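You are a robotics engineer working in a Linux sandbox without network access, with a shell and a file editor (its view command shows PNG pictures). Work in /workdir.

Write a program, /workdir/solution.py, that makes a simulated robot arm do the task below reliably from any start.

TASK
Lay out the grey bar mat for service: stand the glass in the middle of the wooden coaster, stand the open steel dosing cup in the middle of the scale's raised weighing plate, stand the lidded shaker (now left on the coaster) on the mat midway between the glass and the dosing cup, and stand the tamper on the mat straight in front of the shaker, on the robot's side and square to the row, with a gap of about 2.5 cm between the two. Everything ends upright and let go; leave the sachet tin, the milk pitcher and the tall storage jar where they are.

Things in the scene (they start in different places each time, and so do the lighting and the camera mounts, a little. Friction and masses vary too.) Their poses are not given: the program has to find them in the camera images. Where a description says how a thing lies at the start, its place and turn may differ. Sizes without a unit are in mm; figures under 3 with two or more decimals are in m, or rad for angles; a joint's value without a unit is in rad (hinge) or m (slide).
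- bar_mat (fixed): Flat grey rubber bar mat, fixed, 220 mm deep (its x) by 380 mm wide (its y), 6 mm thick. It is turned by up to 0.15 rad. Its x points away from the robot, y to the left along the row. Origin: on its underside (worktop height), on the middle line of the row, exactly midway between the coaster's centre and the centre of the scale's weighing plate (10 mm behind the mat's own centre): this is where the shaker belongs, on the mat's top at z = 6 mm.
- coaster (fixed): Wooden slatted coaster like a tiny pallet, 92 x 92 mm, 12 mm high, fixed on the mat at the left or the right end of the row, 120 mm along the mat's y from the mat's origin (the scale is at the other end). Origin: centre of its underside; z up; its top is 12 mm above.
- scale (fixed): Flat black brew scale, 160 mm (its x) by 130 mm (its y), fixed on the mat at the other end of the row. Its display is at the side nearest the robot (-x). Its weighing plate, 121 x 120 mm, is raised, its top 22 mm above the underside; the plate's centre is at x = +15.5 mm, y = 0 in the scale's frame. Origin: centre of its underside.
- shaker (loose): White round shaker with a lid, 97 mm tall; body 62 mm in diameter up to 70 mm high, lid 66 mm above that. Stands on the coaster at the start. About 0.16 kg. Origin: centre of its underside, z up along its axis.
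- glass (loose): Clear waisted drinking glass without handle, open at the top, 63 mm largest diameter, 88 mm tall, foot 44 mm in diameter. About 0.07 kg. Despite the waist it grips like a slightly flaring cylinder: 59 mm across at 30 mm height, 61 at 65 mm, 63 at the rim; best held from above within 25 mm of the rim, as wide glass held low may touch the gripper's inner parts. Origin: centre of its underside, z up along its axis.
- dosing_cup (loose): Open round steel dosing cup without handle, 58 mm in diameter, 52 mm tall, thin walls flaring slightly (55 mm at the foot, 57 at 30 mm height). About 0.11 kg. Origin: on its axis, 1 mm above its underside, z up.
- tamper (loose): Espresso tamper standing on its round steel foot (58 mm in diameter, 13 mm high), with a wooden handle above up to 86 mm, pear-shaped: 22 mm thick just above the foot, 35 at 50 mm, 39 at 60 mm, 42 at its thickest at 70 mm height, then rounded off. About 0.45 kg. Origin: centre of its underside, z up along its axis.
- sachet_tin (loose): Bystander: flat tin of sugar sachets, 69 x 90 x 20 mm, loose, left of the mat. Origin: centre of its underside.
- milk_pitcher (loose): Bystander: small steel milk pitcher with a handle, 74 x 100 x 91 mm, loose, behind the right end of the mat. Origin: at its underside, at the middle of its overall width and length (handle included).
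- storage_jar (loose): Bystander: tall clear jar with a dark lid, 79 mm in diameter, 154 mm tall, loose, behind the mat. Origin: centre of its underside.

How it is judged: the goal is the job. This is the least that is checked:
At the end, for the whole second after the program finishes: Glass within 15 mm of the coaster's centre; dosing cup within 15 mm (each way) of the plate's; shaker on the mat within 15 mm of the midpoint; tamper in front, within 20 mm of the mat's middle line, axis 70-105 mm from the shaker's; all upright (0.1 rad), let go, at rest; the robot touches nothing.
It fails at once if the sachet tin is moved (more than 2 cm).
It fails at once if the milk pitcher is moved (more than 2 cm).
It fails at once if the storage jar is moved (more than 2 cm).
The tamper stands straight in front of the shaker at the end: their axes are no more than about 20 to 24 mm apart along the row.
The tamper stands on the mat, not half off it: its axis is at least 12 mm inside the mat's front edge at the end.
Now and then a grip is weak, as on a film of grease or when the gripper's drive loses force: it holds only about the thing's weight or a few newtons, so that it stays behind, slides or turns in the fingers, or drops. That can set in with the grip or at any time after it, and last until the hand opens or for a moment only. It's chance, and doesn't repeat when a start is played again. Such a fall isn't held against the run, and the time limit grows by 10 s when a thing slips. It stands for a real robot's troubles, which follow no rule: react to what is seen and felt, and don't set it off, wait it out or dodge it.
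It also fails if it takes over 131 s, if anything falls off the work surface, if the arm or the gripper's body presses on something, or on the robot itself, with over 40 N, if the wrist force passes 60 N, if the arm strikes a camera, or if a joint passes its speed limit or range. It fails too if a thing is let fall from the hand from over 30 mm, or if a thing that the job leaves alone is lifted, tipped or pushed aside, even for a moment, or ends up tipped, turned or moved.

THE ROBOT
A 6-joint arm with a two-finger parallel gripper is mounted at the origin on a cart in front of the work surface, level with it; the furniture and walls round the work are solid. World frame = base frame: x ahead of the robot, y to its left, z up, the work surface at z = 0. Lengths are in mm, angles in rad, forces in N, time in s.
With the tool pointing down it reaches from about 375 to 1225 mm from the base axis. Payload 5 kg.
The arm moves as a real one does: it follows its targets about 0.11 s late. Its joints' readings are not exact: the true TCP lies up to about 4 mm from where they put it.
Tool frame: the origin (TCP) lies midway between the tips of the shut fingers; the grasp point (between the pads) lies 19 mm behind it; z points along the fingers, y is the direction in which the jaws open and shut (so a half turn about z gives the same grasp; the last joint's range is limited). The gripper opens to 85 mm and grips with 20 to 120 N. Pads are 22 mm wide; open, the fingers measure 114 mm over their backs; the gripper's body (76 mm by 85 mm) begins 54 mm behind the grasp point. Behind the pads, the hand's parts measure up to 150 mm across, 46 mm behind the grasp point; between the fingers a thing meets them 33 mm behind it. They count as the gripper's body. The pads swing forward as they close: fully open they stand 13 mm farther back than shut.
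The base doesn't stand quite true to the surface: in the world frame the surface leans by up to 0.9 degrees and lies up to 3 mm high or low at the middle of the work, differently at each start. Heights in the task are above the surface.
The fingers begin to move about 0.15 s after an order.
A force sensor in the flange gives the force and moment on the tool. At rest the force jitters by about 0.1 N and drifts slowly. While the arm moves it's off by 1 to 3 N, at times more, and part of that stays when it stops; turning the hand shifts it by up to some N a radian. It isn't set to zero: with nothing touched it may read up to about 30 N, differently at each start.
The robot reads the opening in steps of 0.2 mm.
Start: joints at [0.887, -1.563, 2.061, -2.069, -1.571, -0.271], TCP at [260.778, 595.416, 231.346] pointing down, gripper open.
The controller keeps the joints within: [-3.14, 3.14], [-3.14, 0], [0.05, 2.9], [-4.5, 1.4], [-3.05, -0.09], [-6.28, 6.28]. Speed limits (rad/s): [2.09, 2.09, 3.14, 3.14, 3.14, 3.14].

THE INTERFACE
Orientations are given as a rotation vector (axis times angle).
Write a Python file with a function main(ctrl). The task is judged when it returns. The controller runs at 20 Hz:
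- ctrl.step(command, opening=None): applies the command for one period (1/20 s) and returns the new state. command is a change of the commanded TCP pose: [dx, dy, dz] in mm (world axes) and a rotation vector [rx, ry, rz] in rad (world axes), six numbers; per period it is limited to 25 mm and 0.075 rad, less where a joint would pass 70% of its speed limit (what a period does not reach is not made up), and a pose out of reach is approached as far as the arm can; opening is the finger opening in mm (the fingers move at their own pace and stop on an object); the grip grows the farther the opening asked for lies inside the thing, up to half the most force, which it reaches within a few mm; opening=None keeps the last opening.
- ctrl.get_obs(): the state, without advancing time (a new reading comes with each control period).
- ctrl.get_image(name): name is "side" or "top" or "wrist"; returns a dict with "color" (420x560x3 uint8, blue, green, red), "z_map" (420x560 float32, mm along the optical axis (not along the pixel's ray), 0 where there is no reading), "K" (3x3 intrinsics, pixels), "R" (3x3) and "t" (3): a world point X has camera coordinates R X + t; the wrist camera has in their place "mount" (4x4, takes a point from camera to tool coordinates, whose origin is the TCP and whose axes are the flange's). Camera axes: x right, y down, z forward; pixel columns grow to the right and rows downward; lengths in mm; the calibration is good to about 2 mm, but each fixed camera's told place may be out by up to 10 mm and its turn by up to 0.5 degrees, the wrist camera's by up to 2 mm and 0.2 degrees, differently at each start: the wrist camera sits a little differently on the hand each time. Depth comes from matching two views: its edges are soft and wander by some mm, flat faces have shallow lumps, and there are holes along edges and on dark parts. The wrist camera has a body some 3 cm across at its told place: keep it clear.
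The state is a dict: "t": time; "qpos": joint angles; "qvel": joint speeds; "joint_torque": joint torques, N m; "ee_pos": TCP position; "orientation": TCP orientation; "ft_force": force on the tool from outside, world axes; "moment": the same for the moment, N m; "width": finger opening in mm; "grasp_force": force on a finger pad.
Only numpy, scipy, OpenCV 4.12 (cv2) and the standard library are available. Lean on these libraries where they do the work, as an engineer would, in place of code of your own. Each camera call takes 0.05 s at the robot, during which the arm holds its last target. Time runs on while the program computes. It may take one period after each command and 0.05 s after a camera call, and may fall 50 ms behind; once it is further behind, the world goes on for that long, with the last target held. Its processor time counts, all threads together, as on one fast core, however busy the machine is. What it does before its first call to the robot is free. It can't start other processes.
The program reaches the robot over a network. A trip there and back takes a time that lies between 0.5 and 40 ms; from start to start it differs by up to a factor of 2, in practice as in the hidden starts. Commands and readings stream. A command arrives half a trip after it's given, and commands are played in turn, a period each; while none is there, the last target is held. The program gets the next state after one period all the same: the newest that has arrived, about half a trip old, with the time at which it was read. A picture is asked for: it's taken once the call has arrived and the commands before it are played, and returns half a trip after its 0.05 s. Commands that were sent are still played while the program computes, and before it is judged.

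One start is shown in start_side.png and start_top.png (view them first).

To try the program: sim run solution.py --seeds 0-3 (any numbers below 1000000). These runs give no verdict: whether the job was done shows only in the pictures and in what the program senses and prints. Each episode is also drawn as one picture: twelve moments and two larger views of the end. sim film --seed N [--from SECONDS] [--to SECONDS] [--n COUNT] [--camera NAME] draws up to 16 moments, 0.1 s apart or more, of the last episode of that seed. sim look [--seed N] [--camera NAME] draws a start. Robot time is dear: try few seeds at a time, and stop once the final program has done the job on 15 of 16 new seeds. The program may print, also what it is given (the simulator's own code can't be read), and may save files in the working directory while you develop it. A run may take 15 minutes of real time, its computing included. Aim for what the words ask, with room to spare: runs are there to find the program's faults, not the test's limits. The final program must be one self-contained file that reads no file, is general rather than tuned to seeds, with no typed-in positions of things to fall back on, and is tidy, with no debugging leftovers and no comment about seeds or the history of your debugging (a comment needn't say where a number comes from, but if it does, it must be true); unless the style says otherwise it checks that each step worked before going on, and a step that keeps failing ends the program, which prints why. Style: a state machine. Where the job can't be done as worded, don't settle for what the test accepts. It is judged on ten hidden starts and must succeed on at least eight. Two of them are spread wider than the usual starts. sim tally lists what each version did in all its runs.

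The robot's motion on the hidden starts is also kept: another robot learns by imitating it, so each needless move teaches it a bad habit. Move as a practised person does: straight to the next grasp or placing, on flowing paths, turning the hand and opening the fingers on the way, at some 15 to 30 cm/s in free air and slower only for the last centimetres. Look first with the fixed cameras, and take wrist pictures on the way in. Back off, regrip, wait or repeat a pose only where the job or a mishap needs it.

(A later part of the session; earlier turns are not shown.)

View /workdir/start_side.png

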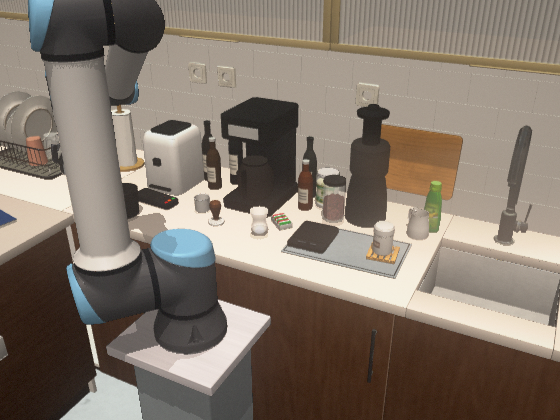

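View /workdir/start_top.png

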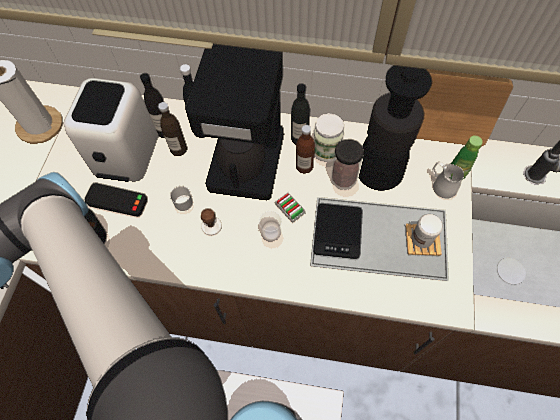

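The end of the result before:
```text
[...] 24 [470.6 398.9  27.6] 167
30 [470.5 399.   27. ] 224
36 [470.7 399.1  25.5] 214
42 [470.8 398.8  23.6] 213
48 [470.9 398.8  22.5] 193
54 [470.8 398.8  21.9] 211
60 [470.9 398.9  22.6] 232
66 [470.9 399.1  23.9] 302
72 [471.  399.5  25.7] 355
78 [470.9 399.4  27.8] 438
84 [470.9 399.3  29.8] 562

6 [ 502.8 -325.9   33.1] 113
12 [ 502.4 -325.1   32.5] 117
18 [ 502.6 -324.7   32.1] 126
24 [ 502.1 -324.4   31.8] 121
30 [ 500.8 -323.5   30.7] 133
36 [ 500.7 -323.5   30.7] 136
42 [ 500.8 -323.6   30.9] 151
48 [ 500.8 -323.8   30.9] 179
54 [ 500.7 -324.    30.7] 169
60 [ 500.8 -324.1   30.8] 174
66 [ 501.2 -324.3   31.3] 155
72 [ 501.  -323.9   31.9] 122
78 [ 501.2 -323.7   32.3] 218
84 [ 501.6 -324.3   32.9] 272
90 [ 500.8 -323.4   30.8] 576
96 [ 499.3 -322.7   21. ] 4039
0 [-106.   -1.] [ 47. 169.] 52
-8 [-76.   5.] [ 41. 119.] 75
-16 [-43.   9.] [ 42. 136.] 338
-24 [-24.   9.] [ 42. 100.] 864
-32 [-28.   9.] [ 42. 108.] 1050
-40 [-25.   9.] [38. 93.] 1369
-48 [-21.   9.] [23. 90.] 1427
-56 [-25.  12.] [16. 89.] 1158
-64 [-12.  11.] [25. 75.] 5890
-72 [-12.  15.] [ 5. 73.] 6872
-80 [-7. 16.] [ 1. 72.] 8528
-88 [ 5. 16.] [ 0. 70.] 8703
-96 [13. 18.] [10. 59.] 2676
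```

```bash
cd /workdir; cat > solution.py <<'E'
"""Lay out the bar mat: cup on the scale, shaker mid-row, glass on the coaster, tamper in front.

The top camera gives the layout and the obstacles; wrist pictures taken on the way refine each
grasp and placing and watch the thing in the hand. A state machine (class Job) runs the work.
Units are mm, rad, N and s. A hand pose is (x, y, z, yaw, pitch): the TCP, the heading of the
tool's x axis (the camera's side), and the lean about the axis along which the jaws close.
"""
from enum import Enum, auto

import cv2
import numpy as np
from scipy import ndimage, optimize, signal
from scipy.spatial import cKDTree
from scipy.spatial.transform import Rotation

cv2.setNumThreads(1)

PERIOD = 0.05
UP = np.array([0.0, 0.0, 1.0])
MIN_REACH = 375.0
MAX_OPENING = 85.0

# The mat and what is fixed on it, in the mat's frame; heights are above the worktop.
MAT_FRONT, MAT_BACK, MAT_HALF_WIDTH = -120.0, 100.0, 190.0
MAT_TOP, COASTER_TOP, PLATE_TOP = 6.0, 18.0, 28.0
MAT_LINE_INSET = 7.0                    # a dark line runs round the mat just inside its edge
ROW_END = 120.0
COASTER_HALF = 46.0
SCALE_FRONT, SCALE_BACK, SCALE_HALF_WIDTH = -95.5, 64.5, 65.0
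TAMPER_AHEAD = 31.0 + 25.0 + 29.0       # shaker's radius, the gap, tamper's radius

CRUISE_SPEED, CREEP_SPEED, TURN_SPEED, ACCELERATION = 270.0, 20.0, 1.3, 900.0
ROUTE_MARGIN, HAND_MARGIN = 22.0, 14.0
SQUEEZE = 8.0
TOUCH_FORCE, BUMP_FORCE = 4.0, 14.0
SLIDE_LIMIT = 6.0
PLACE_TOLERANCE = 8.0
MAX_TRIES = 6


class Stuck(Exception):
    """The job cannot go on; the message says why."""


def smoothstep(u):
    u = np.clip(u, 0.0, 1.0)
    return u * u * (3 - 2 * u)


def unit(v):
    return v / max(np.linalg.norm(v), 1e-9)


def turn2(angle):
    return np.array([[np.cos(angle), -np.sin(angle)], [np.sin(angle), np.cos(angle)]])


def thin(points, most):
    return points[::len(points) // most + 1]


def hand_rotation(pose):
    """Tool orientation of one hand pose or of an array of them."""
    pose = np.asarray(pose)
    angles = np.stack([pose[..., 3], np.pi - pose[..., 4], np.full(pose.shape[:-1], np.pi)], -1)
    return Rotation.from_euler("ZYZ", angles)


def pad_depth(opening):
    """How far the middle of the pads lies behind the TCP; they swing back as they open."""
    return 19.0 + 13.0 * (opening / MAX_OPENING) ** 2.5


def hand_spheres(opening):
    """Spheres (x, y, z, radius) in the tool frame that cover fingers, body, camera and wrist."""
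    half, pad = opening / 2, pad_depth(opening)
    finger = np.array([(0, half + 7, 9 - pad, 11), (0, half + 7, -11 - pad, 12),
                       (0, half / 2 + 36, -65, 18), (0, half / 2 + 29, -90, 22)])
    body = [(20, 0, -90, 21), (-20, 0, -90, 21), (0, 0, -115, 44), (0, 0, -155, 44),
            (77, 6, -143, 24), (50, 0, -155, 20), (0, 0, -205, 48), (0, 0, -260, 52),
            (0, 0, -310, 52)]
    return np.vstack([finger, finger * (1, -1, 1, 1), body])


# ------------------------------------------------------------------------------- perception

class Thing:
    """A loose round thing: its outline (radius, height), how it is held, and where it is."""

    def __init__(self, name, outline, grip_width, grip_height):
        self.name, self.grip_width, self.grip_height = name, grip_width, grip_height
        self.outline = np.array(outline, float)
        self.radius, self.height = self.outline.max(0)
        self.opening = min(MAX_OPENING, grip_width + 24)
        canvas = np.full((520, 240), 255, np.uint8)
        cv2.polylines(canvas, [np.int32((self.outline + (0, 60)) * 2)], False, 0)
        self._distances = cv2.distanceTransform(canvas, cv2.DIST_L2, cv2.DIST_MASK_PRECISE) / 2
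        self.base, self.axis = None, UP     # centre of the underside, direction of the top
        self.measured = False               # seen by the wrist camera since it last moved
        self.tries = 0

    def distance(self, points, base, axis=UP):
        """Distance of points from the thing's surface, were it at the given pose."""
        offset = points - base
        along = offset @ axis
        radial = np.sqrt(np.maximum((offset * offset).sum(-1) - along * along, 0))
        return ndimage.map_coordinates(self._distances, [(along + 60) * 2, radial * 2],
                                       order=1, mode="nearest")

    def shell(self, base, axis):
        """Points on a cover of the thing, for clearance checks."""
        heights = np.linspace(0, self.height, 9)
        radii = [self.radius if self.grip_width > 50 or h < 15 else self.grip_width / 2
                 for h in heights]
        rings = list(zip(radii, heights)) + [(radii[-1] / 2, self.height)]
        angles = np.arange(18) * np.pi / 9
        points = np.vstack([np.c_[r * np.cos(angles), r * np.sin(angles), np.full(18, h)]
                            for r, h in rings])
        return base + Rotation.align_vectors(axis, UP)[0].apply(points)

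    def best_of(self, points, bases, axis=UP):
        """The one of several candidate places that explains the most points."""
        misfit = self.distance(thin(points, 200)[None], bases[:, None], axis)
        return bases[np.minimum(misfit, 6).sum(1).argmin()]

    def fit_standing(self, points, guess, reach):
        """Base of the thing standing within reach of the guess, or None if it isn't there."""
        offset = points - guess
        near = points[(np.hypot(offset[:, 0], offset[:, 1]) < reach + self.radius + 8)
                      & (offset[:, 2] > 16) & (offset[:, 2] < self.height + 8)]
        if len(near) < 40:
            return None
        steps = np.arange(-reach, reach + 1, 4.0)
        base = self.best_of(near, guess + np.array([(x, y, 0) for x in steps for y in steps]))
        near = near[np.linalg.norm((near - base)[:, :2], axis=1) < self.radius + 8]
        if len(near) < 40:
            return None
        sample = thin(near, 400)
        xy = optimize.least_squares(lambda p: self.distance(sample, np.r_[p, base[2]]), base[:2],
                                    loss="cauchy", f_scale=1.5, max_nfev=12, xtol=1e-4).x
        base = np.r_[xy, base[2]]
        on = self.distance(near, base) < 4
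        if on.mean() < 0.6 or np.percentile(near[on, 2], 98) < base[2] + self.height - 14:
            return None
        return base

    def fit_free(self, points, base, axis):
        """Refine a pose in all directions; returns base, axis and the share of points it fits."""
        sample = thin(points, 400)
        across = np.linalg.svd(axis[None])[2][1:]
        middle = base + axis * self.height / 2

        def pose(p):
            tilted = unit(axis + p[3:] @ across / 40)
            return middle + p[:3] - tilted * self.height / 2, tilted

        p = optimize.least_squares(lambda p: self.distance(sample, *pose(p - 10)), np.full(5, 10.0),
                                   loss="cauchy", f_scale=1.5, max_nfev=12, xtol=1e-3,
                                   diff_step=0.01).x
        base, axis = pose(p - 10)
        return base, axis, (self.distance(sample, base, axis) < 3).mean()


def make_things():
    """The things in the order in which they are best moved."""
    return [
        Thing("dosing cup", [(0, 1), (26.5, 1), (28.5, 52)], 58, 38),
        Thing("shaker", [(0, 0), (31, 0), (31, 70), (33, 71), (33, 88), (29, 94), (20, 96),
                         (0, 97)], 66, 78),
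        Thing("glass", [(0, 3), (21, 3), (25, 12), (28, 24), (26, 36), (23, 46), (22, 55),
                        (24, 66), (31, 88)], 63, 69),
        Thing("tamper", [(0, 0), (29, 0), (29, 8), (11, 14), (11, 24), (17.5, 50), (19.5, 60),
                         (21, 70), (19, 78), (12, 84), (0, 86)], 42, 64),
    ]


class View:
    """A picture together with the camera's pose, and its depth as world points."""

    def __init__(self, image, rotation, translation, stride):
        self.color, self.depth, self.K = image["color"], image["z_map"], image["K"]
        self.R, self.t = np.asarray(rotation), np.asarray(translation)
        spread = cv2.morphologyEx(self.depth, cv2.MORPH_GRADIENT, np.ones((3, 3), np.uint8))
        v, u = np.nonzero(self.depth[::stride, ::stride])
        v, u = v * stride, u * stride
        z = self.depth[v, u]
        rays = np.c_[(u - self.K[0, 2]) / self.K[0, 0], (v - self.K[1, 2]) / self.K[1, 1],
                     np.ones(len(u))]
        self.points = (rays * z[:, None] - self.t) @ self.R
        self.solid = spread[v, u] < 30      # not one of the stray points along a depth edge

    def sample(self, points):
        """Log brightness at an (m, n, 3) array of world points, and which of them are in sight."""
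        camera = points @ self.R.T + self.t
        pixel = camera @ self.K.T
        u, v = (np.float32(pixel[..., i] / pixel[..., 2]) for i in (0, 1))
        grey = cv2.remap(cv2.cvtColor(self.color, cv2.COLOR_BGR2GRAY), u, v, cv2.INTER_LINEAR)
        depth = cv2.remap(self.depth, u, v, cv2.INTER_NEAREST)
        return np.log(grey + 10.0), abs(depth - camera[..., 2]) < 16


def fit_plane(points, heights, plane):
    """Trimmed fit of height = a x + b y + c, starting from the given plane."""
    design = np.c_[points[:, :2], np.ones(len(points))]
    for band in (14, 6, 3, 2):
        keep = abs(design @ plane - heights) < band
        if keep.sum() < 150:
            break
        plane = np.linalg.lstsq(design[keep], heights[keep], rcond=None)[0]
    return plane


class Scene:
    """What is known of the worktop, the mat, the things and the obstacles."""

    def __init__(self):
        self.things = make_things()
        self.cup, self.shaker, self.glass, self.tamper = self.things
        self.plane = np.zeros(3)
        self.mat_xy, self.mat_yaw, self.scale_side = None, 0.0, 0
        self.mat_measured = np.zeros(2, bool)   # by the wrist camera, along the mat's x and y
        self.shift = np.zeros(2)                # correction of the top camera's positions
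        self.fixtures = None

    def worktop(self, points):
        return points[..., :2] @ self.plane[:2] + self.plane[2]

    def on_mat(self, points):
        return (points[..., :2] - self.mat_xy) @ turn2(self.mat_yaw)

    def level(self, points):
        """Height above the worktop of whatever a thing would stand on at these places."""
        x, y = np.moveaxis(self.on_mat(points), -1, 0)
        y = y * self.scale_side
        scale = (x > SCALE_FRONT) & (x < SCALE_BACK) & (abs(y - ROW_END) < SCALE_HALF_WIDTH)
        coaster = (abs(x) < COASTER_HALF) & (abs(y + ROW_END) < COASTER_HALF)
        mat = (x > MAT_FRONT) & (x < MAT_BACK) & (abs(y) < MAT_HALF_WIDTH)
        return np.select([scale, coaster, mat], [PLATE_TOP, COASTER_TOP, MAT_TOP], 0.0)

    def ground(self, point):
        return np.r_[point[:2], self.worktop(point) + self.level(point)]

    def goal(self, thing):
        spot = {self.cup: (0, ROW_END * self.scale_side), self.shaker: (0, 0),
                self.glass: (0, -ROW_END * self.scale_side), self.tamper: (-TAMPER_AHEAD, 0)}
        return self.ground(self.mat_xy + turn2(self.mat_yaw) @ spot[thing])

    def in_place(self, thing):
        return (thing.base is not None and thing.axis[2] > 0.99
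                and np.linalg.norm((thing.base - self.goal(thing))[:2]) < PLACE_TOLERANCE)

    # The first look, with the top camera.

    def survey(self, view, hand):
        points = view.points
        ahead = (points[:, 0] > 0.9 * MIN_REACH) & (np.hypot(*points[:, :2].T) < 1000)
        flat = thin(points[ahead & (abs(points[:, 2]) < 30)], 6000)
        self.plane = fit_plane(flat, flat[:, 2], np.array([0, 0, np.median(flat[:, 2])]))
        points = np.c_[points[:, :2], points[:, 2] - self.worktop(points)]
        is_arm = (np.linalg.norm(points[:, :2] - hand[:2], axis=1) < 200) & (points[:, 2] > 150)
        keep = ahead & ~is_arm & (points[:, 2] > 12) & (points[:, 2] < 700)
        points, solid = points[keep], view.solid[keep]
        self._find_mat(view, points)
        self.plane = np.zeros(3)    # the camera's own height is less sure than the nominal one
        self._find_things(points)
        for thing in self.things:
            if thing.base is not None:
                solid &= ~self._smear_of(thing, points, -view.R.T @ view.t)
        cells = np.unique(np.int64(points[solid] // 6 + 500) @ (1, 1000, 1000000),
                          return_index=True)[1]
        self.fixtures = cKDTree(points[solid][cells])

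    @staticmethod
    def _smear_of(thing, points, camera):
        """Which points belong to the thing, or trail off its edges away from the camera."""
        reach = np.linalg.norm(points[:, :2] - thing.base[:2], axis=1)
        mine = reach < thing.radius + 10
        near = np.flatnonzero((reach < 110) & (points[:, 2] < thing.base[2] + thing.height))
        rays = points[near] - camera
        for height in np.linspace(0.4, 1, 4) * thing.height + thing.base[2]:
            crossing = camera + rays * ((height - camera[2]) / rays[:, 2:])
            mine[near] |= np.linalg.norm(crossing[:, :2] - thing.base[:2], axis=1) < thing.radius + 6
        return mine

    def _find_mat(self, view, points):
        """Find the scale as a dark, low slab, then the mat's outline round it."""
        low = points[abs(points[:, 2] - PLATE_TOP) < 10]
        raised = np.c_[low[:, :2], low[:, 2] + self.worktop(low)]
        brightness = view.sample(raised[:30000, None])[0][:, 0]
        dark = low[:30000][brightness < np.log(np.percentile(view.color, 90) * 0.35 + 10)]
        corner = dark[:, :2].min(0) - 100
        cells = np.int32((dark[:, :2] - corner) / 5)
        grid = np.zeros(cells.max(0) + 20)
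        grid[tuple(cells.T)] = 1
        slab = 2 * ndimage.uniform_filter(grid, (32, 26)) - ndimage.uniform_filter(grid, (40, 34))
        scale = corner + 5.0 * np.array(np.unravel_index(slab.argmax(), slab.shape))
        middle = (SCALE_FRONT + SCALE_BACK) / 2
        score, side, xy, yaw = max(
            ((score.sum(), side, xy, yaw) for side in (-1, 1)
             for start in np.arange(-0.3, 0.31, 0.06)
             for xy, yaw, score in [self._match_outline(
                 view, scale - turn2(start) @ (middle, side * ROW_END), start, 20)]),
            key=lambda match: match[0])
        if score < 25:
            raise Stuck("the mat is not to be seen in the top picture")
        self.scale_side = side
        self.mat_xy, self.mat_yaw, _ = self._match_outline(view, xy, yaw, 8)

    def _match_outline(self, view, xy, yaw, reach):
        """Fit the mat's edges near a pose; returns the pose and its support along x and y."""
        xs = np.arange(MAT_FRONT + 15, MAT_BACK - 10, 6)
        ys = np.arange(15 - MAT_HALF_WIDTH, MAT_HALF_WIDTH - 10, 10)
        edge = np.array([(MAT_FRONT, y, -1, 0) for y in ys] + [(MAT_BACK, y, 1, 0) for y in ys]
                        + [(x, side * MAT_HALF_WIDTH, 0, side) for side in (-1, 1) for x in xs])
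        spot, normal = edge[:, :2], edge[:, 2:]
        span = reach + 8
        offsets = np.arange(-span - 12, span + 13)
        strips = xy + (spot[:, None] + offsets[:, None] * normal[:, None]) @ turn2(yaw).T
        light, seen = view.sample(np.dstack([strips, self.worktop(strips) + MAT_TOP]))

        def at(array, offset):
            return array[:, 12 + offset:12 + offset + 2 * span + 1]

        inset = int(MAT_LINE_INSET)
        step = np.clip((at(light, 2) - at(light, -2)) / 0.3, 0, 1)
        line = np.clip((np.minimum(at(light, 4 - inset), at(light, -4 - inset))
                        - at(light, -inset)) / 0.5, 0, 1)
        response = (step + line) / 2 * (at(seen, 2) & at(seen, -3))
        response = ndimage.gaussian_filter1d(response, 1.0, axis=1)
        turns, moves = np.linspace(-0.03, 0.03, 13), np.arange(-reach, reach + 0.1, 0.5)
        lever = spot[:, 0] * normal[:, 1] - spot[:, 1] * normal[:, 0]
        index = span + turns[:, None, None] * lever + moves[:, None] * normal.sum(1)
        support = response[np.arange(len(edge)), np.rint(index).astype(int)] @ abs(normal)
        best = (support.max(1).sum(1) - 20 * abs(turns)).argmax()
        score = support[best].max(0)
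        move = np.where(score > 4, moves[support[best].argmax(0)], 0)
        return xy + turn2(yaw) @ move, yaw + turns[best] * (score[0] > 4), score

    def _find_things(self, points):
        """Match each thing's shape, standing free, against the points beside and on the mat."""
        cell, floor = 5.0, 30.0
        points = points[(points[:, 2] > floor) & (points[:, 2] < floor + 22 * cell)]
        corner = np.r_[points[:, :2].min(0) - 50, floor]
        cells = np.int32((points - corner) / cell)
        counts = np.zeros((*(cells[:, :2].max(0) + 10), 22), np.float32)
        np.add.at(counts, tuple(cells.T), 1)
        places = corner[:2] + (np.moveaxis(np.indices(counts.shape[:2]), 0, -1) + 0.5) * cell
        x, y = np.moveaxis(self.on_mat(places), -1, 0)
        on_coaster = np.hypot(x, y + ROW_END * self.scale_side) < COASTER_HALF
        free = (abs(y) > MAT_HALF_WIDTH) & (x < MAT_BACK) | (y > MAT_HALF_WIDTH + 40)
        free |= x < MAT_FRONT
        lattice = np.moveaxis(np.mgrid[-9:10, -9:10, 0.5:22], 0, -1) * cell + (0, 0, floor)
        for thing in (self.shaker, self.glass, self.tamper, self.cup):
            level, allowed = (COASTER_TOP, on_coaster) if thing is self.shaker else (0.0, free)
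            kernel = np.clip(1.5 - thing.distance(lattice, UP * level) / 5, -1, 1)
            kernel *= np.hypot(lattice[..., 0], lattice[..., 1]) < 48
            score = signal.fftconvolve(counts, np.float32(kernel), "same", axes=(0, 1)).sum(2)
            score = np.where(allowed, score, 0)
            best = np.unravel_index(score.argmax(), score.shape)
            thing.score = score[best]
            if score[best] > 40:
                near = points[np.linalg.norm(points[:, :2] - places[best], axis=1) < 45]
                steps = np.arange(-5.0, 6.0)
                thing.base = thing.best_of(near, np.r_[places[best], level]
                                           + np.array([(i, j, 0) for i in steps for j in steps]))
                free &= np.linalg.norm(places - places[best], axis=2) > 55

    # Closer looks, with the wrist camera.

    def refine(self, view):
        """Update the worktop's plane and the mat's pose from a wrist picture."""
        points = thin(view.points, 4000)
        self.plane = fit_plane(points, points[:, 2] - self.level(points), self.plane)
        reach = 8 if self.mat_measured.all() else 20
        xy, yaw, score = self._match_outline(view, self.mat_xy, self.mat_yaw, reach)
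        sure = score > 8
        self.mat_xy = self.mat_xy + turn2(yaw) @ (sure * ((xy - self.mat_xy) @ turn2(yaw)))
        if score[0] > 16:
            self.mat_yaw = yaw
        self.mat_measured |= sure

    def measure(self, view, thing):
        """Find a standing thing near where it is expected; True if it is there."""
        first = not self.shift.any()
        base = thing.fit_standing(view.points, self.ground(thing.base), 28 if first else 16)
        if base is None:
            return False
        if first:
            self.shift = (base - thing.base)[:2]
            self.mat_xy = self.mat_xy + self.shift * ~self.mat_measured
            for other in self.things:
                if other.base is not None:
                    other.base = self.ground(other.base[:2] + self.shift)
        thing.base, thing.axis, thing.measured = self.ground(base), UP, True
        return True

    def obstacles(self, without=None):
        """A function giving the gap between spheres (..., 4) and the nearest obstacle."""
        shells = [t.shell(t.base, t.axis) for t in self.things
                  if t is not without and t.base is not None]
        things = cKDTree(np.vstack(shells + [np.zeros((1, 3))]))

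        def gap(spheres):
            centres = spheres[..., :3]
            as_surveyed = centres - np.r_[self.shift, 0] - self.worktop(centres)[..., None] * UP
            nearest = np.minimum(self.fixtures.query(as_surveyed, distance_upper_bound=80)[0],
                                 things.query(centres, distance_upper_bound=80)[0])
            return np.minimum(nearest, 80) - spheres[..., 3]

        return gap


# ----------------------------------------------------------------------------------- motion

def place_spheres(spheres, poses):
    """Tool-frame spheres at each of the poses, as an array (pose, sphere, 4)."""
    centres = spheres[:, :3] @ hand_rotation(poses).as_matrix().transpose(0, 2, 1)
    radii = np.broadcast_to(spheres[:, 3], centres.shape[:2])
    return np.dstack([centres + poses[:, None, :3], radii])


def arch(start, end, rise, fall, heights, bow):
    """Poses along a path that rises straight, crosses on rounded corners and comes down straight.

    Returns the poses and the range of them that lies between the two straight legs.
    """
    a, b = np.r_[start[:2], heights[0]], np.r_[end[:2], heights[2]]
    side = unit(np.cross(UP, b - a))
    via = np.r_[((a + b) / 2 + bow * side)[:2], heights[1]]
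    leave, arrive = start[:3] + rise * UP, end[:3] + fall * UP
    a_out = a + unit(via - a) * min(80, np.linalg.norm(via - a))
    b_in = b + unit(via - b) * min(80, np.linalg.norm(via - b))
    u = np.linspace(0, 1, 24)[1:, None]
    curves = [(1 - u) ** 2 * p + 2 * u * (1 - u) * q + u ** 2 * r
              for p, q, r in ((leave, a, a_out), (a_out, via, b_in), (b_in, b, arrive))]
    line = np.vstack([start[:3], leave, *curves, end[:3]])
    along = np.r_[0, np.cumsum(np.linalg.norm(np.diff(line, axis=0), axis=1))]
    s = np.linspace(0, along[-1], int(along[-1] / 3) + 4)
    points = np.c_[tuple(np.interp(s, along, line[:, i]) for i in range(3))]
    u = np.clip((s - rise) / max(along[-1] - rise - fall, 1e-6), 0, 1)
    angles = start[3:] + (u + smoothstep(u))[:, None] / 2 * (end - start)[3:]
    return np.c_[points, angles], slice(*np.searchsorted(s, [rise, along[-1] - fall + 1]))


def plan_route(start, end, rise, fall, spheres, gap):
    """The shortest, lowest arch from start to end that keeps the spheres clear of obstacles."""
    length = np.linalg.norm((end - start)[:2])
    rounding = min(25.0, length / 2)
    low = np.array([start[2] + rise, 0, end[2] + fall]) + rounding
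    low[1] = (low[0] + low[2]) / 2
    profiles = [low] + [np.maximum(low, (low.min() + extra) * np.array(part))
                        for extra in (20, 40, 60, 80, 105, 130)
                        for part in ((1, 1, 0), (0, 1, 1), (1, 1, 1))]
    bows = [bow for bow in (0, -35, 35, -70, 70, -110, 110, -160, 160) if abs(bow) <= length / 2.5]
    options = sorted(((np.hypot(length, 2 * bow) + 0.1 * abs(bow) + 0.7 * (heights - low).sum(),
                       bow, tuple(heights)) for heights in profiles for bow in bows))
    best_cost, best = np.inf, None
    for cost, bow, heights in dict.fromkeys(options):
        if cost >= best_cost:
            break
        poses, crossing = arch(start, end, rise, fall, heights, bow)
        checked = poses[crossing][::6]
        from_ends = np.minimum(*(np.linalg.norm((checked - p)[:, :2], axis=1) for p in (start, end)))
        wanted = np.minimum(ROUTE_MARGIN, 8 + 0.4 * from_ends)
        short = np.maximum(wanted - gap(place_spheres(spheres, checked)).min(1), 0)
        too_near = np.maximum(MIN_REACH - np.hypot(checked[:, 0], checked[:, 1]), 0)
        cost += 1.5 * (short ** 2).sum() + (too_near ** 2).sum()
        if cost < best_cost:
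            best_cost, best = cost, poses
    return best


def pace(poses, end_speed=0.0):
    """One pose per period along a path, within the limits of speed, turning and acceleration."""
    steps = np.diff(poses, axis=0)
    moved = np.linalg.norm(steps[:, :3], axis=1)
    ds = np.maximum(np.maximum(moved, np.linalg.norm(steps[:, 3:], axis=1)
                               * CRUISE_SPEED / TURN_SPEED), 1e-6)
    s = np.r_[0, np.cumsum(ds)]
    bend = np.linalg.norm(np.diff(steps[:, :3] / ds[:, None], axis=0), axis=1) / ds[1:]
    bend = ndimage.uniform_filter1d(np.r_[0, bend, 0], 5)
    limit = np.minimum(CRUISE_SPEED, np.sqrt(1.3 * ACCELERATION / np.maximum(bend, 1e-6)))
    limit = np.minimum(limit, 35 + 5 * (s[-1] - s))
    limit[0], limit[-1] = 0, end_speed
    speed = np.sqrt((limit ** 2 + 2 * ACCELERATION * abs(s[:, None] - s)).min(1))
    t = np.r_[0, np.cumsum(2 * ds / (speed[1:] + speed[:-1]))]
    ticks = np.linspace(0, t[-1], int(np.ceil(t[-1] / PERIOD)) + 1)[1:]
    return np.c_[tuple(np.interp(ticks, t, poses[:, i]) for i in range(5))]


class Arm:
    """The robot: follows paced paths, takes pictures on the way and feels for contact."""

    def __init__(self, ctrl):
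        self.ctrl = ctrl
        self.obs = ctrl.get_obs()
        self.pose = self.measured_pose(np.pi)
        self.path = np.empty((0, 5))
        self.forces = [np.asarray(self.obs["ft_force"])] * 8

    def measured_pose(self, near_yaw):
        x, y, z = Rotation.from_rotvec(self.obs["orientation"]).as_matrix().T
        yaw = near_yaw + (np.arctan2(y[0], -y[1]) - near_yaw + np.pi) % (2 * np.pi) - np.pi
        return np.r_[self.obs["ee_pos"], yaw, np.arctan2(x[2], -z[2])]

    def send(self, pose, opening=None):
        """One period's command towards a pose."""
        move = pose - self.pose
        move /= max(1, np.linalg.norm(move[:3]) / 24, np.linalg.norm(move[3:]) / 0.073)
        turn = hand_rotation(self.pose + move) * hand_rotation(self.pose).inv()
        self.pose = self.pose + move
        self.obs = self.ctrl.step(np.r_[move[:3], turn.as_rotvec()], opening)
        self.forces = self.forces[1:] + [np.asarray(self.obs["ft_force"])]

    def advance(self, opening=None):
        """One period along the path, or at rest once it has run out."""
        self.send(self.path[0] if len(self.path) else self.pose, opening)
        self.path = self.path[1:]

    def look(self):
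        """A wrist picture; on a path, the period it takes is made up before and after."""
        if len(self.path) > 3:
            self.send(self.path[:2].mean(0))
            self.path = self.path[2:]
        before = self.ctrl.get_obs()
        image = self.ctrl.get_image("wrist")
        self.obs = self.ctrl.get_obs()
        share = np.clip(1 - PERIOD / max(self.obs["t"] - before["t"], PERIOD), 0, 1)
        first, last = (Rotation.from_rotvec(o["orientation"]) for o in (before, self.obs))
        tool = np.eye(4)
        tool[:3, :3] = ((last * first.inv()) ** share * first).as_matrix()
        tool[:3, 3] = (1 - share) * np.asarray(before["ee_pos"]) + share * self.obs["ee_pos"]
        camera = np.linalg.inv(tool @ image["mount"])
        view = View(image, camera[:3, :3], camera[:3, 3], 2)
        view.tool = tool
        return view

    def remaining(self):
        """Horizontal distance to the end of the path."""
        return np.linalg.norm((self.path[-1] - self.pose)[:2]) if len(self.path) else 0.0

    def retarget(self, position):
        """Bend the rest of the path smoothly so that it ends at a corrected position."""
        if not len(self.path):
            self.path = self.pose[None]
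        change = position - self.path[-1, :3]
        crossing = (np.linalg.norm((self.path - self.path[-1])[:, :2], axis=1) > 1).sum()
        periods = max(crossing, 3, int(np.linalg.norm(change) / 4))
        self.path = np.pad(self.path, ((0, max(0, periods - len(self.path))), (0, 0)), "edge")
        self.path[:, :3] += smoothstep(np.arange(1, len(self.path) + 1) / periods)[:, None] * change

    def push(self):
        """The force on the hand that has newly arisen."""
        return self.forces[-1] - np.median(self.forces[:5], axis=0)

    def halt(self):
        """Give up the path and take the place the hand has reached as the target."""
        self.path = self.path[:0]
        self.send(self.measured_pose(self.pose[3]))

    def move_straight(self, offset, opening=None):
        end = self.pose + np.r_[offset, 0, 0]
        self.path = pace(np.linspace(self.pose, end, 20))
        while len(self.path):
            self.advance(opening)


# ---------------------------------------------------------------------------- state machine

class State(Enum):
    SURVEY = auto()
    CHOOSE = auto()
    APPROACH = auto()
    GRIP = auto()
    CARRY = auto()
    SET_DOWN = auto()
    RELEASE = auto()
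    SEARCH = auto()
    WITHDRAW = auto()
    DONE = auto()


class Job:
    """Each state is a method of the same name that does its step and returns the next state."""

    def __init__(self, ctrl):
        self.ctrl, self.arm, self.scene = ctrl, Arm(ctrl), Scene()
        self.thing = None           # the thing being moved
        self.grasp = None           # the hand pose at which it is gripped
        self.held_base = None       # its base and axis in the tool frame
        self.held_axis = None
        self.held_width = None
        self.just_placed = None     # a thing let go, to be checked as the hand leaves

    def run(self):
        state = State.SURVEY
        while state is not State.DONE:
            state = getattr(self, state.name.lower())()
        self.say("the mat is laid out")

    def say(self, text):
        print(f"{self.arm.obs['t']:5.1f} s  {text}")

    # Helpers.

    def best_pose(self, thing, poses):
        """Of some hand poses at a thing, the one with room round it and the least turning."""
        raised = np.vstack([poses, poses + (0, 0, 35, 0, 0)])
        gaps = self.scene.obstacles(thing)(place_spheres(hand_spheres(thing.opening), raised))
        room = gaps.min(1).reshape(2, -1).min(0)
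        cost = (np.maximum(HAND_MARGIN - room, 0) * 0.3 + abs(poses[:, 3] - np.pi)
                + 0.5 * abs(poses[:, 3] - self.arm.pose[3]) + 4 * abs(poses[:, 4]))
        return poses[cost.argmin()], room[cost.argmin()]

    def grasp_pose(self, thing, yaw, pitch):
        point = self.scene.ground(thing.base) + thing.grip_height * UP
        fingers = hand_rotation([0, 0, 0, yaw, pitch]).apply(UP)
        return np.r_[point + fingers * pad_depth(thing.grip_width), yaw, pitch]

    def place_pose(self, yaw, pitch):
        offset = hand_rotation([0, 0, 0, yaw, pitch]).apply(self.held_base)
        return np.r_[self.scene.goal(self.thing) - offset, yaw, pitch]

    def headings(self):
        return np.pi + np.arange(-8, 9) * np.pi / 12

    def rise_to_clear(self):
        """How far the hand must rise to get its fingers out from around a thing."""
        tcp = self.arm.pose[:3]
        tops = [t.base[2] + t.height for t in self.scene.things
                if t.base is not None and np.linalg.norm((t.base - tcp)[:2]) < 40]
        return max([0.0] + [top + 2 - tcp[2] for top in tops])

    def goal_is_free(self, thing):
        goal = self.scene.goal(thing)
        return all(other is thing or other.base is None
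                   or np.linalg.norm((other.base - goal)[:2]) > thing.radius + other.radius + 8
                   for other in self.scene.things)

    def grip_is_lost(self):
        return self.arm.obs["width"] < self.held_width - 4

    def see_held(self, view):
        """Measure how the thing sits in the hand; returns how far it has slid, None if unseen."""
        thing = self.thing
        points = (view.points - view.tool[:3, 3]) @ view.tool[:3, :3]
        offset = points - self.held_base
        along = offset @ self.held_axis
        radial = np.linalg.norm(offset - along[:, None] * self.held_axis, axis=1)
        is_hand = (points[:, 2] < -50) | ((abs(points[:, 0]) < 14) & (points[:, 2] < 3)
                                          & (abs(points[:, 1]) > self.held_width / 2 - 3))
        aloft = view.points[:, 2] > self.scene.worktop(view.points) + 8
        near = (radial < thing.radius + 10) & (along > -35) & (along < thing.height + 8)
        points = points[near & ~is_hand & aloft]
        if len(points) < 150:
            return None
        top = np.percentile((points - self.held_base) @ self.held_axis, 98)
        guess = self.held_base + (top - thing.height) * self.held_axis
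        points = points[(points - guess) @ self.held_axis > 0]
        base, axis, share = thing.fit_free(points, guess, self.held_axis)
        self.say(f"   held {base.round(1)} {axis.round(3)} share {share:.2f} top {top - thing.height:.1f}")
        if share < 0.5:
            return None
        slid = (self.held_base - base) @ axis
        self.held_base, self.held_axis = base, axis
        return slid

    def check_placed(self, view):
        thing, self.just_placed = self.just_placed, None
        if not self.scene.measure(view, thing):
            self.say(f"the {thing.name} is not standing where it was let go")
            return False
        error = self.scene.on_mat(thing.base) - self.scene.on_mat(self.scene.goal(thing))
        self.say(f"the {thing.name} stands {np.linalg.norm(error):.1f} mm from its place")
        return True

    # States.

    def survey(self):
        image = self.ctrl.get_image("top")
        self.scene.survey(View(image, image["R"], image["t"], 1), self.arm.pose)
        return State.CHOOSE

    def choose(self):
        """Take the first thing whose place is free and that the hand has room to grip."""
        options = []
        for thing in self.scene.things:
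            if thing.base is None or self.scene.in_place(thing) or not self.goal_is_free(thing):
                continue
            poses = np.array([self.grasp_pose(thing, yaw, pitch)
                              for yaw in self.headings() for pitch in (0, -0.2)])
            options.append((thing, *self.best_pose(thing, poses)))
            if options[-1][2] > HAND_MARGIN / 2:
                break
        if not options:
            return State.WITHDRAW
        self.thing, self.grasp, room = max(options, key=lambda option: option[2])
        self.say(f"   choose {self.thing.name} {self.grasp.round(2)} room {room:.0f}")
        self.thing.tries += 1
        if self.thing.tries > MAX_TRIES:
            raise Stuck(f"the {self.thing.name} could not be placed in {MAX_TRIES} tries")
        return State.APPROACH

    def approach(self):
        arm, thing = self.arm, self.thing
        fall = thing.base[2] + thing.height + 6 - self.grasp[2]
        rise = self.rise_to_clear()
        clear = arm.pose[2] + rise
        arm.path = pace(plan_route(arm.pose, self.grasp, rise, fall, hand_spheres(MAX_OPENING),
                                   self.scene.obstacles()))
        seen, look_at = False, 100.0
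        while len(arm.path):
            risen = arm.obs["ee_pos"][2] > clear - 15
            if self.just_placed and risen:
                self.check_placed(arm.look())
            elif not seen and arm.remaining() < look_at:
                view = arm.look()
                self.scene.refine(view)
                seen = self.scene.measure(view, thing)
                if seen:
                    grasp = self.grasp_pose(thing, *self.grasp[3:])
                    self.say(f"   seen, change {(grasp - arm.path[-1])[:3].round(1)} mat {self.scene.mat_xy.round(1)} {self.scene.mat_yaw:.3f} {self.scene.mat_measured}")
                    self.grasp = grasp
                    arm.retarget(self.grasp[:3])
                elif look_at < 50:
                    return State.SEARCH
                look_at = 40.0
            arm.advance(thing.opening if risen or not self.just_placed else None)
            if np.linalg.norm(arm.push()) > BUMP_FORCE:
                arm.halt()
                return State.SEARCH
        return State.GRIP

    def grip(self):
        arm, thing = self.arm, self.thing
        arm.advance(thing.grip_width - SQUEEZE)
        turn = hand_rotation(arm.pose).inv()
        self.held_base = turn.apply(thing.base - arm.pose[:3])
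        self.held_axis = turn.apply(thing.axis)
        poses = np.array([self.place_pose(yaw, arm.pose[4]) for yaw in self.headings()])
        end, _ = self.best_pose(thing, poses)
        load = thing.shell(self.held_base, self.held_axis)[:-18].reshape(9, 18, 3)[::3, ::3]
        spheres = np.vstack([hand_spheres(thing.grip_width),
                             np.pad(load.reshape(-1, 3), ((0, 0), (0, 1)), constant_values=4)])
        route = plan_route(arm.pose, end + (0, 0, 3, 0, 0), 18, 14, spheres,
                           self.scene.obstacles(thing))
        for _ in range(24):
            width = arm.obs["width"]
            arm.advance()
            if abs(arm.obs["width"] - width) < 0.5 and arm.obs["grasp_force"] > 12:
                break
        self.held_width = arm.obs["width"]
        self.say(f"   grip {self.held_width:.1f} {arm.obs['grasp_force']:.0f} N route top {route[:, 2].max():.0f} end {end.round(2)}")
        if abs(self.held_width - thing.grip_width) > 5 or arm.obs["grasp_force"] < 12:
            self.say(f"no firm grip on the {thing.name}")
            return State.RELEASE
        arm.path = pace(route, CREEP_SPEED)
        return State.CARRY

    def carry(self):
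        arm, thing = self.arm, self.thing
        lifted, last_look, final = False, arm.pose, False
        while len(arm.path):
            if not lifted:
                due = arm.obs["ee_pos"][2] > self.grasp[2] + 8
            else:
                due = not final and (arm.remaining() < 50 or arm.remaining() > 130
                                     and np.linalg.norm((arm.pose - last_look)[:2]) > 170)
            if due:
                final = lifted and arm.remaining() < 50
                view = arm.look()
                lifted, last_look = True, arm.pose
                self.scene.refine(view)
                slid = self.see_held(view)
                self.say(f"   slid {slid} mat {self.scene.mat_xy.round(1)} {self.scene.mat_yaw:.3f} {self.scene.mat_measured}")
                arm.retarget(self.place_pose(*arm.path[-1, 3:])[:3] + 3 * UP)
            arm.advance()
            if self.grip_is_lost():
                self.say(f"the {thing.name} has slipped out of the hand")
                return State.SEARCH
            if np.linalg.norm(arm.push()) > (TOUCH_FORCE if len(arm.path) < 4 else BUMP_FORCE):
                arm.halt()
                self.say(f"   early contact {arm.push().round(1)}")
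                return State.RELEASE
        return State.SET_DOWN

    def set_down(self):
        """Creep down until the wrist feels the thing stand."""
        arm = self.arm
        start = arm.pose[2]
        while arm.push()[2] < TOUCH_FORCE and arm.pose[2] > start - 12:
            arm.send(arm.pose - (0, 0, CREEP_SPEED * PERIOD, 0, 0))
        self.say(f"   touch at {arm.obs['ee_pos'][2] - start + 3:.1f} {arm.push().round(1)}")
        arm.halt()
        return State.RELEASE

    def release(self):
        arm, thing = self.arm, self.thing
        thing.base = self.scene.ground(arm.pose[:3] + hand_rotation(arm.pose).apply(self.held_base))
        self.just_placed = thing
        for _ in range(20):
            arm.advance(thing.opening)
            if arm.obs["width"] > thing.grip_width + 5:
                return State.CHOOSE
        raise Stuck("the fingers do not open")

    def search(self):
        self.arm.halt()
        self.arm.move_straight(UP * 80, MAX_OPENING)
        for _ in range(10):
            self.arm.advance()
        self.arm.look()
        raise Stuck("search")

    def withdraw(self):
        arm = self.arm
        arm.move_straight(UP * (self.rise_to_clear() + 50))
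        view = arm.look()
        if self.just_placed:
            self.check_placed(view)
        return State.DONE


def main(ctrl):
    try:
        Job(ctrl).run()
    except Stuck as reason:
        print(f"stopped: {reason}")
E
cat > t1.py <<'E'
import pickle,glob,time,numpy as np,cv2,sys
import solution as S
from scipy.spatial.transform import Rotation as Ro
def proj(v,P):
    c=(np.atleast_2d(P)@v.R.T+v.t)@v.K.T;return c[:,:2]/c[:,2:]
def draw(sc,v,zoom,dz=None):
    img=cv2.resize(v.color,None,fx=zoom,fy=zoom,interpolation=cv2.INTER_CUBIC)
    def poly(P,col):
        if dz is not None:P=P+np.outer(P[:,:2]@dz[:2]+dz[2],[0,0,1])
        cv2.polylines(img,[np.int32((proj(v,P)+.5)*zoom-.5)],True,col,1)
    def rect(x0,x1,y0,y1,z,col):
        p=sc.mat_xy+np.array([(x0,y0),(x1,y0),(x1,y1),(x0,y1)])@S.turn2(sc.mat_yaw).T;poly(np.c_[p,sc.worktop(p)+z],col)
    s=sc.scale_side
    rect(-120,100,-190,190,6,(0,0,255));rect(-60,60,s*60,s*180,28,(0,255,0));rect(-46,46,-s*74,-s*166,18,(255,0,0))
    for t,col in zip(sc.things,[(0,0,255),(0,255,0),(255,0,0),(255,0,255)]):
        if t.base is None: continue
        sh=t.shell(t.base,t.axis).reshape(-1,18,3);poly(sh[0],col);poly(sh[8],col)
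    return img
if __name__=='__main__':
  T=[]
  for f in sorted(glob.glob('d/s_*.pkl')):
    d=pickle.load(open(f,'rb'));im=d['top'];sc=S.Scene()
    t=time.process_time();v=S.View(im,im['R'],im['t'],1);sc.survey(v,d['obs']['ee_pos']);t=time.process_time()-t
    print(f,round(t,2),sc.mat_xy.round(),round(sc.mat_yaw,3),sc.scale_side,[(x.base.round().tolist() if x.base is not None else None,round(float(getattr(x,'score',0)))) for x in sc.things],sc.fixtures.n)
    P=v.points;P=P[(P[:,0]>340)&(abs(P[:,2])<30)][::10];pl=S.fit_plane(P,P[:,2],np.array([0,0,np.median(P[:,2])]))
    T.append(draw(sc,v,2.5,pl)[350:800,300:1250])
  T+=[T[0]*0]*(len(T)%2)
  for k in range(0,len(T),8):cv2.imwrite('a%d.png'%(k//8),np.vstack([np.hstack(T[i:i+2]) for i in range(k,min(k+8,len(T)),2)]))
  print(S.hand_rotation([0,0,0,1.157,0]).as_rotvec(),S.hand_rotation([0,0,0,0,0.3]).as_matrix().round(2))
E
OMP_NUM_THREADS=1 python3 t1.py
```

View /workdir/a0.png

```text
d/s_35126.pkl 0.16 [ 497. -227.] -0.105 -1 [([464.0, 89.0, 0.0], 99), ([517.0, -101.0, 18.0], 543), ([400.0, 198.0, 0.0], 278), ([545.0, 295.0, 0.0], 135)] 20047
d/s_38416.pkl 0.16 [ 544. -187.] -0.13 1 [([546.0, 359.0, 0.0], 95), ([533.0, -295.0, 18.0], 573), ([497.0, 164.0, 0.0], 250), ([397.0, 429.0, 0.0], 162)] 20132
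d/s_42055.pkl 0.14 [ 518. -267.] -0.125 1 [([562.0, 319.0, 0.0], 96), ([499.0, -390.0, 18.0], 653), ([408.0, 215.0, 0.0], 246), ([419.0, 316.0, 0.0], 155)] 19362
d/s_43163.pkl 0.14 [ 558. -152.] -0.07 -1 [([608.0, 366.0, 0.0], 98), ([576.0, -26.0, 18.0], 468), ([510.0, 290.0, 0.0], 269), ([434.0, 242.0, 0.0], 145)] 19298
d/s_47480.pkl 0.15 [ 538. -211.] -0.155 1 [([417.0, 228.0, 0.0], 96), ([505.0, -320.0, 18.0], 558), ([476.0, 400.0, 0.0], 304), ([576.0, 295.0, 0.0], 158)] 20288
d/s_63080.pkl 0.13 [ 538. -286.] 0.025 1 [([494.0, 184.0, 0.0], 108), ([538.0, -403.0, 18.0], 600), ([587.0, 356.0, 0.0], 287), ([415.0, 155.0, 0.0], 154)] 19502
[-2.63040446e+00 -1.71772430e+00 -1.61065820e-16] [[ 0.96  0.    0.3 ]
 [ 0.   -1.    0.  ]
 [ 0.3   0.   -0.96]]
```

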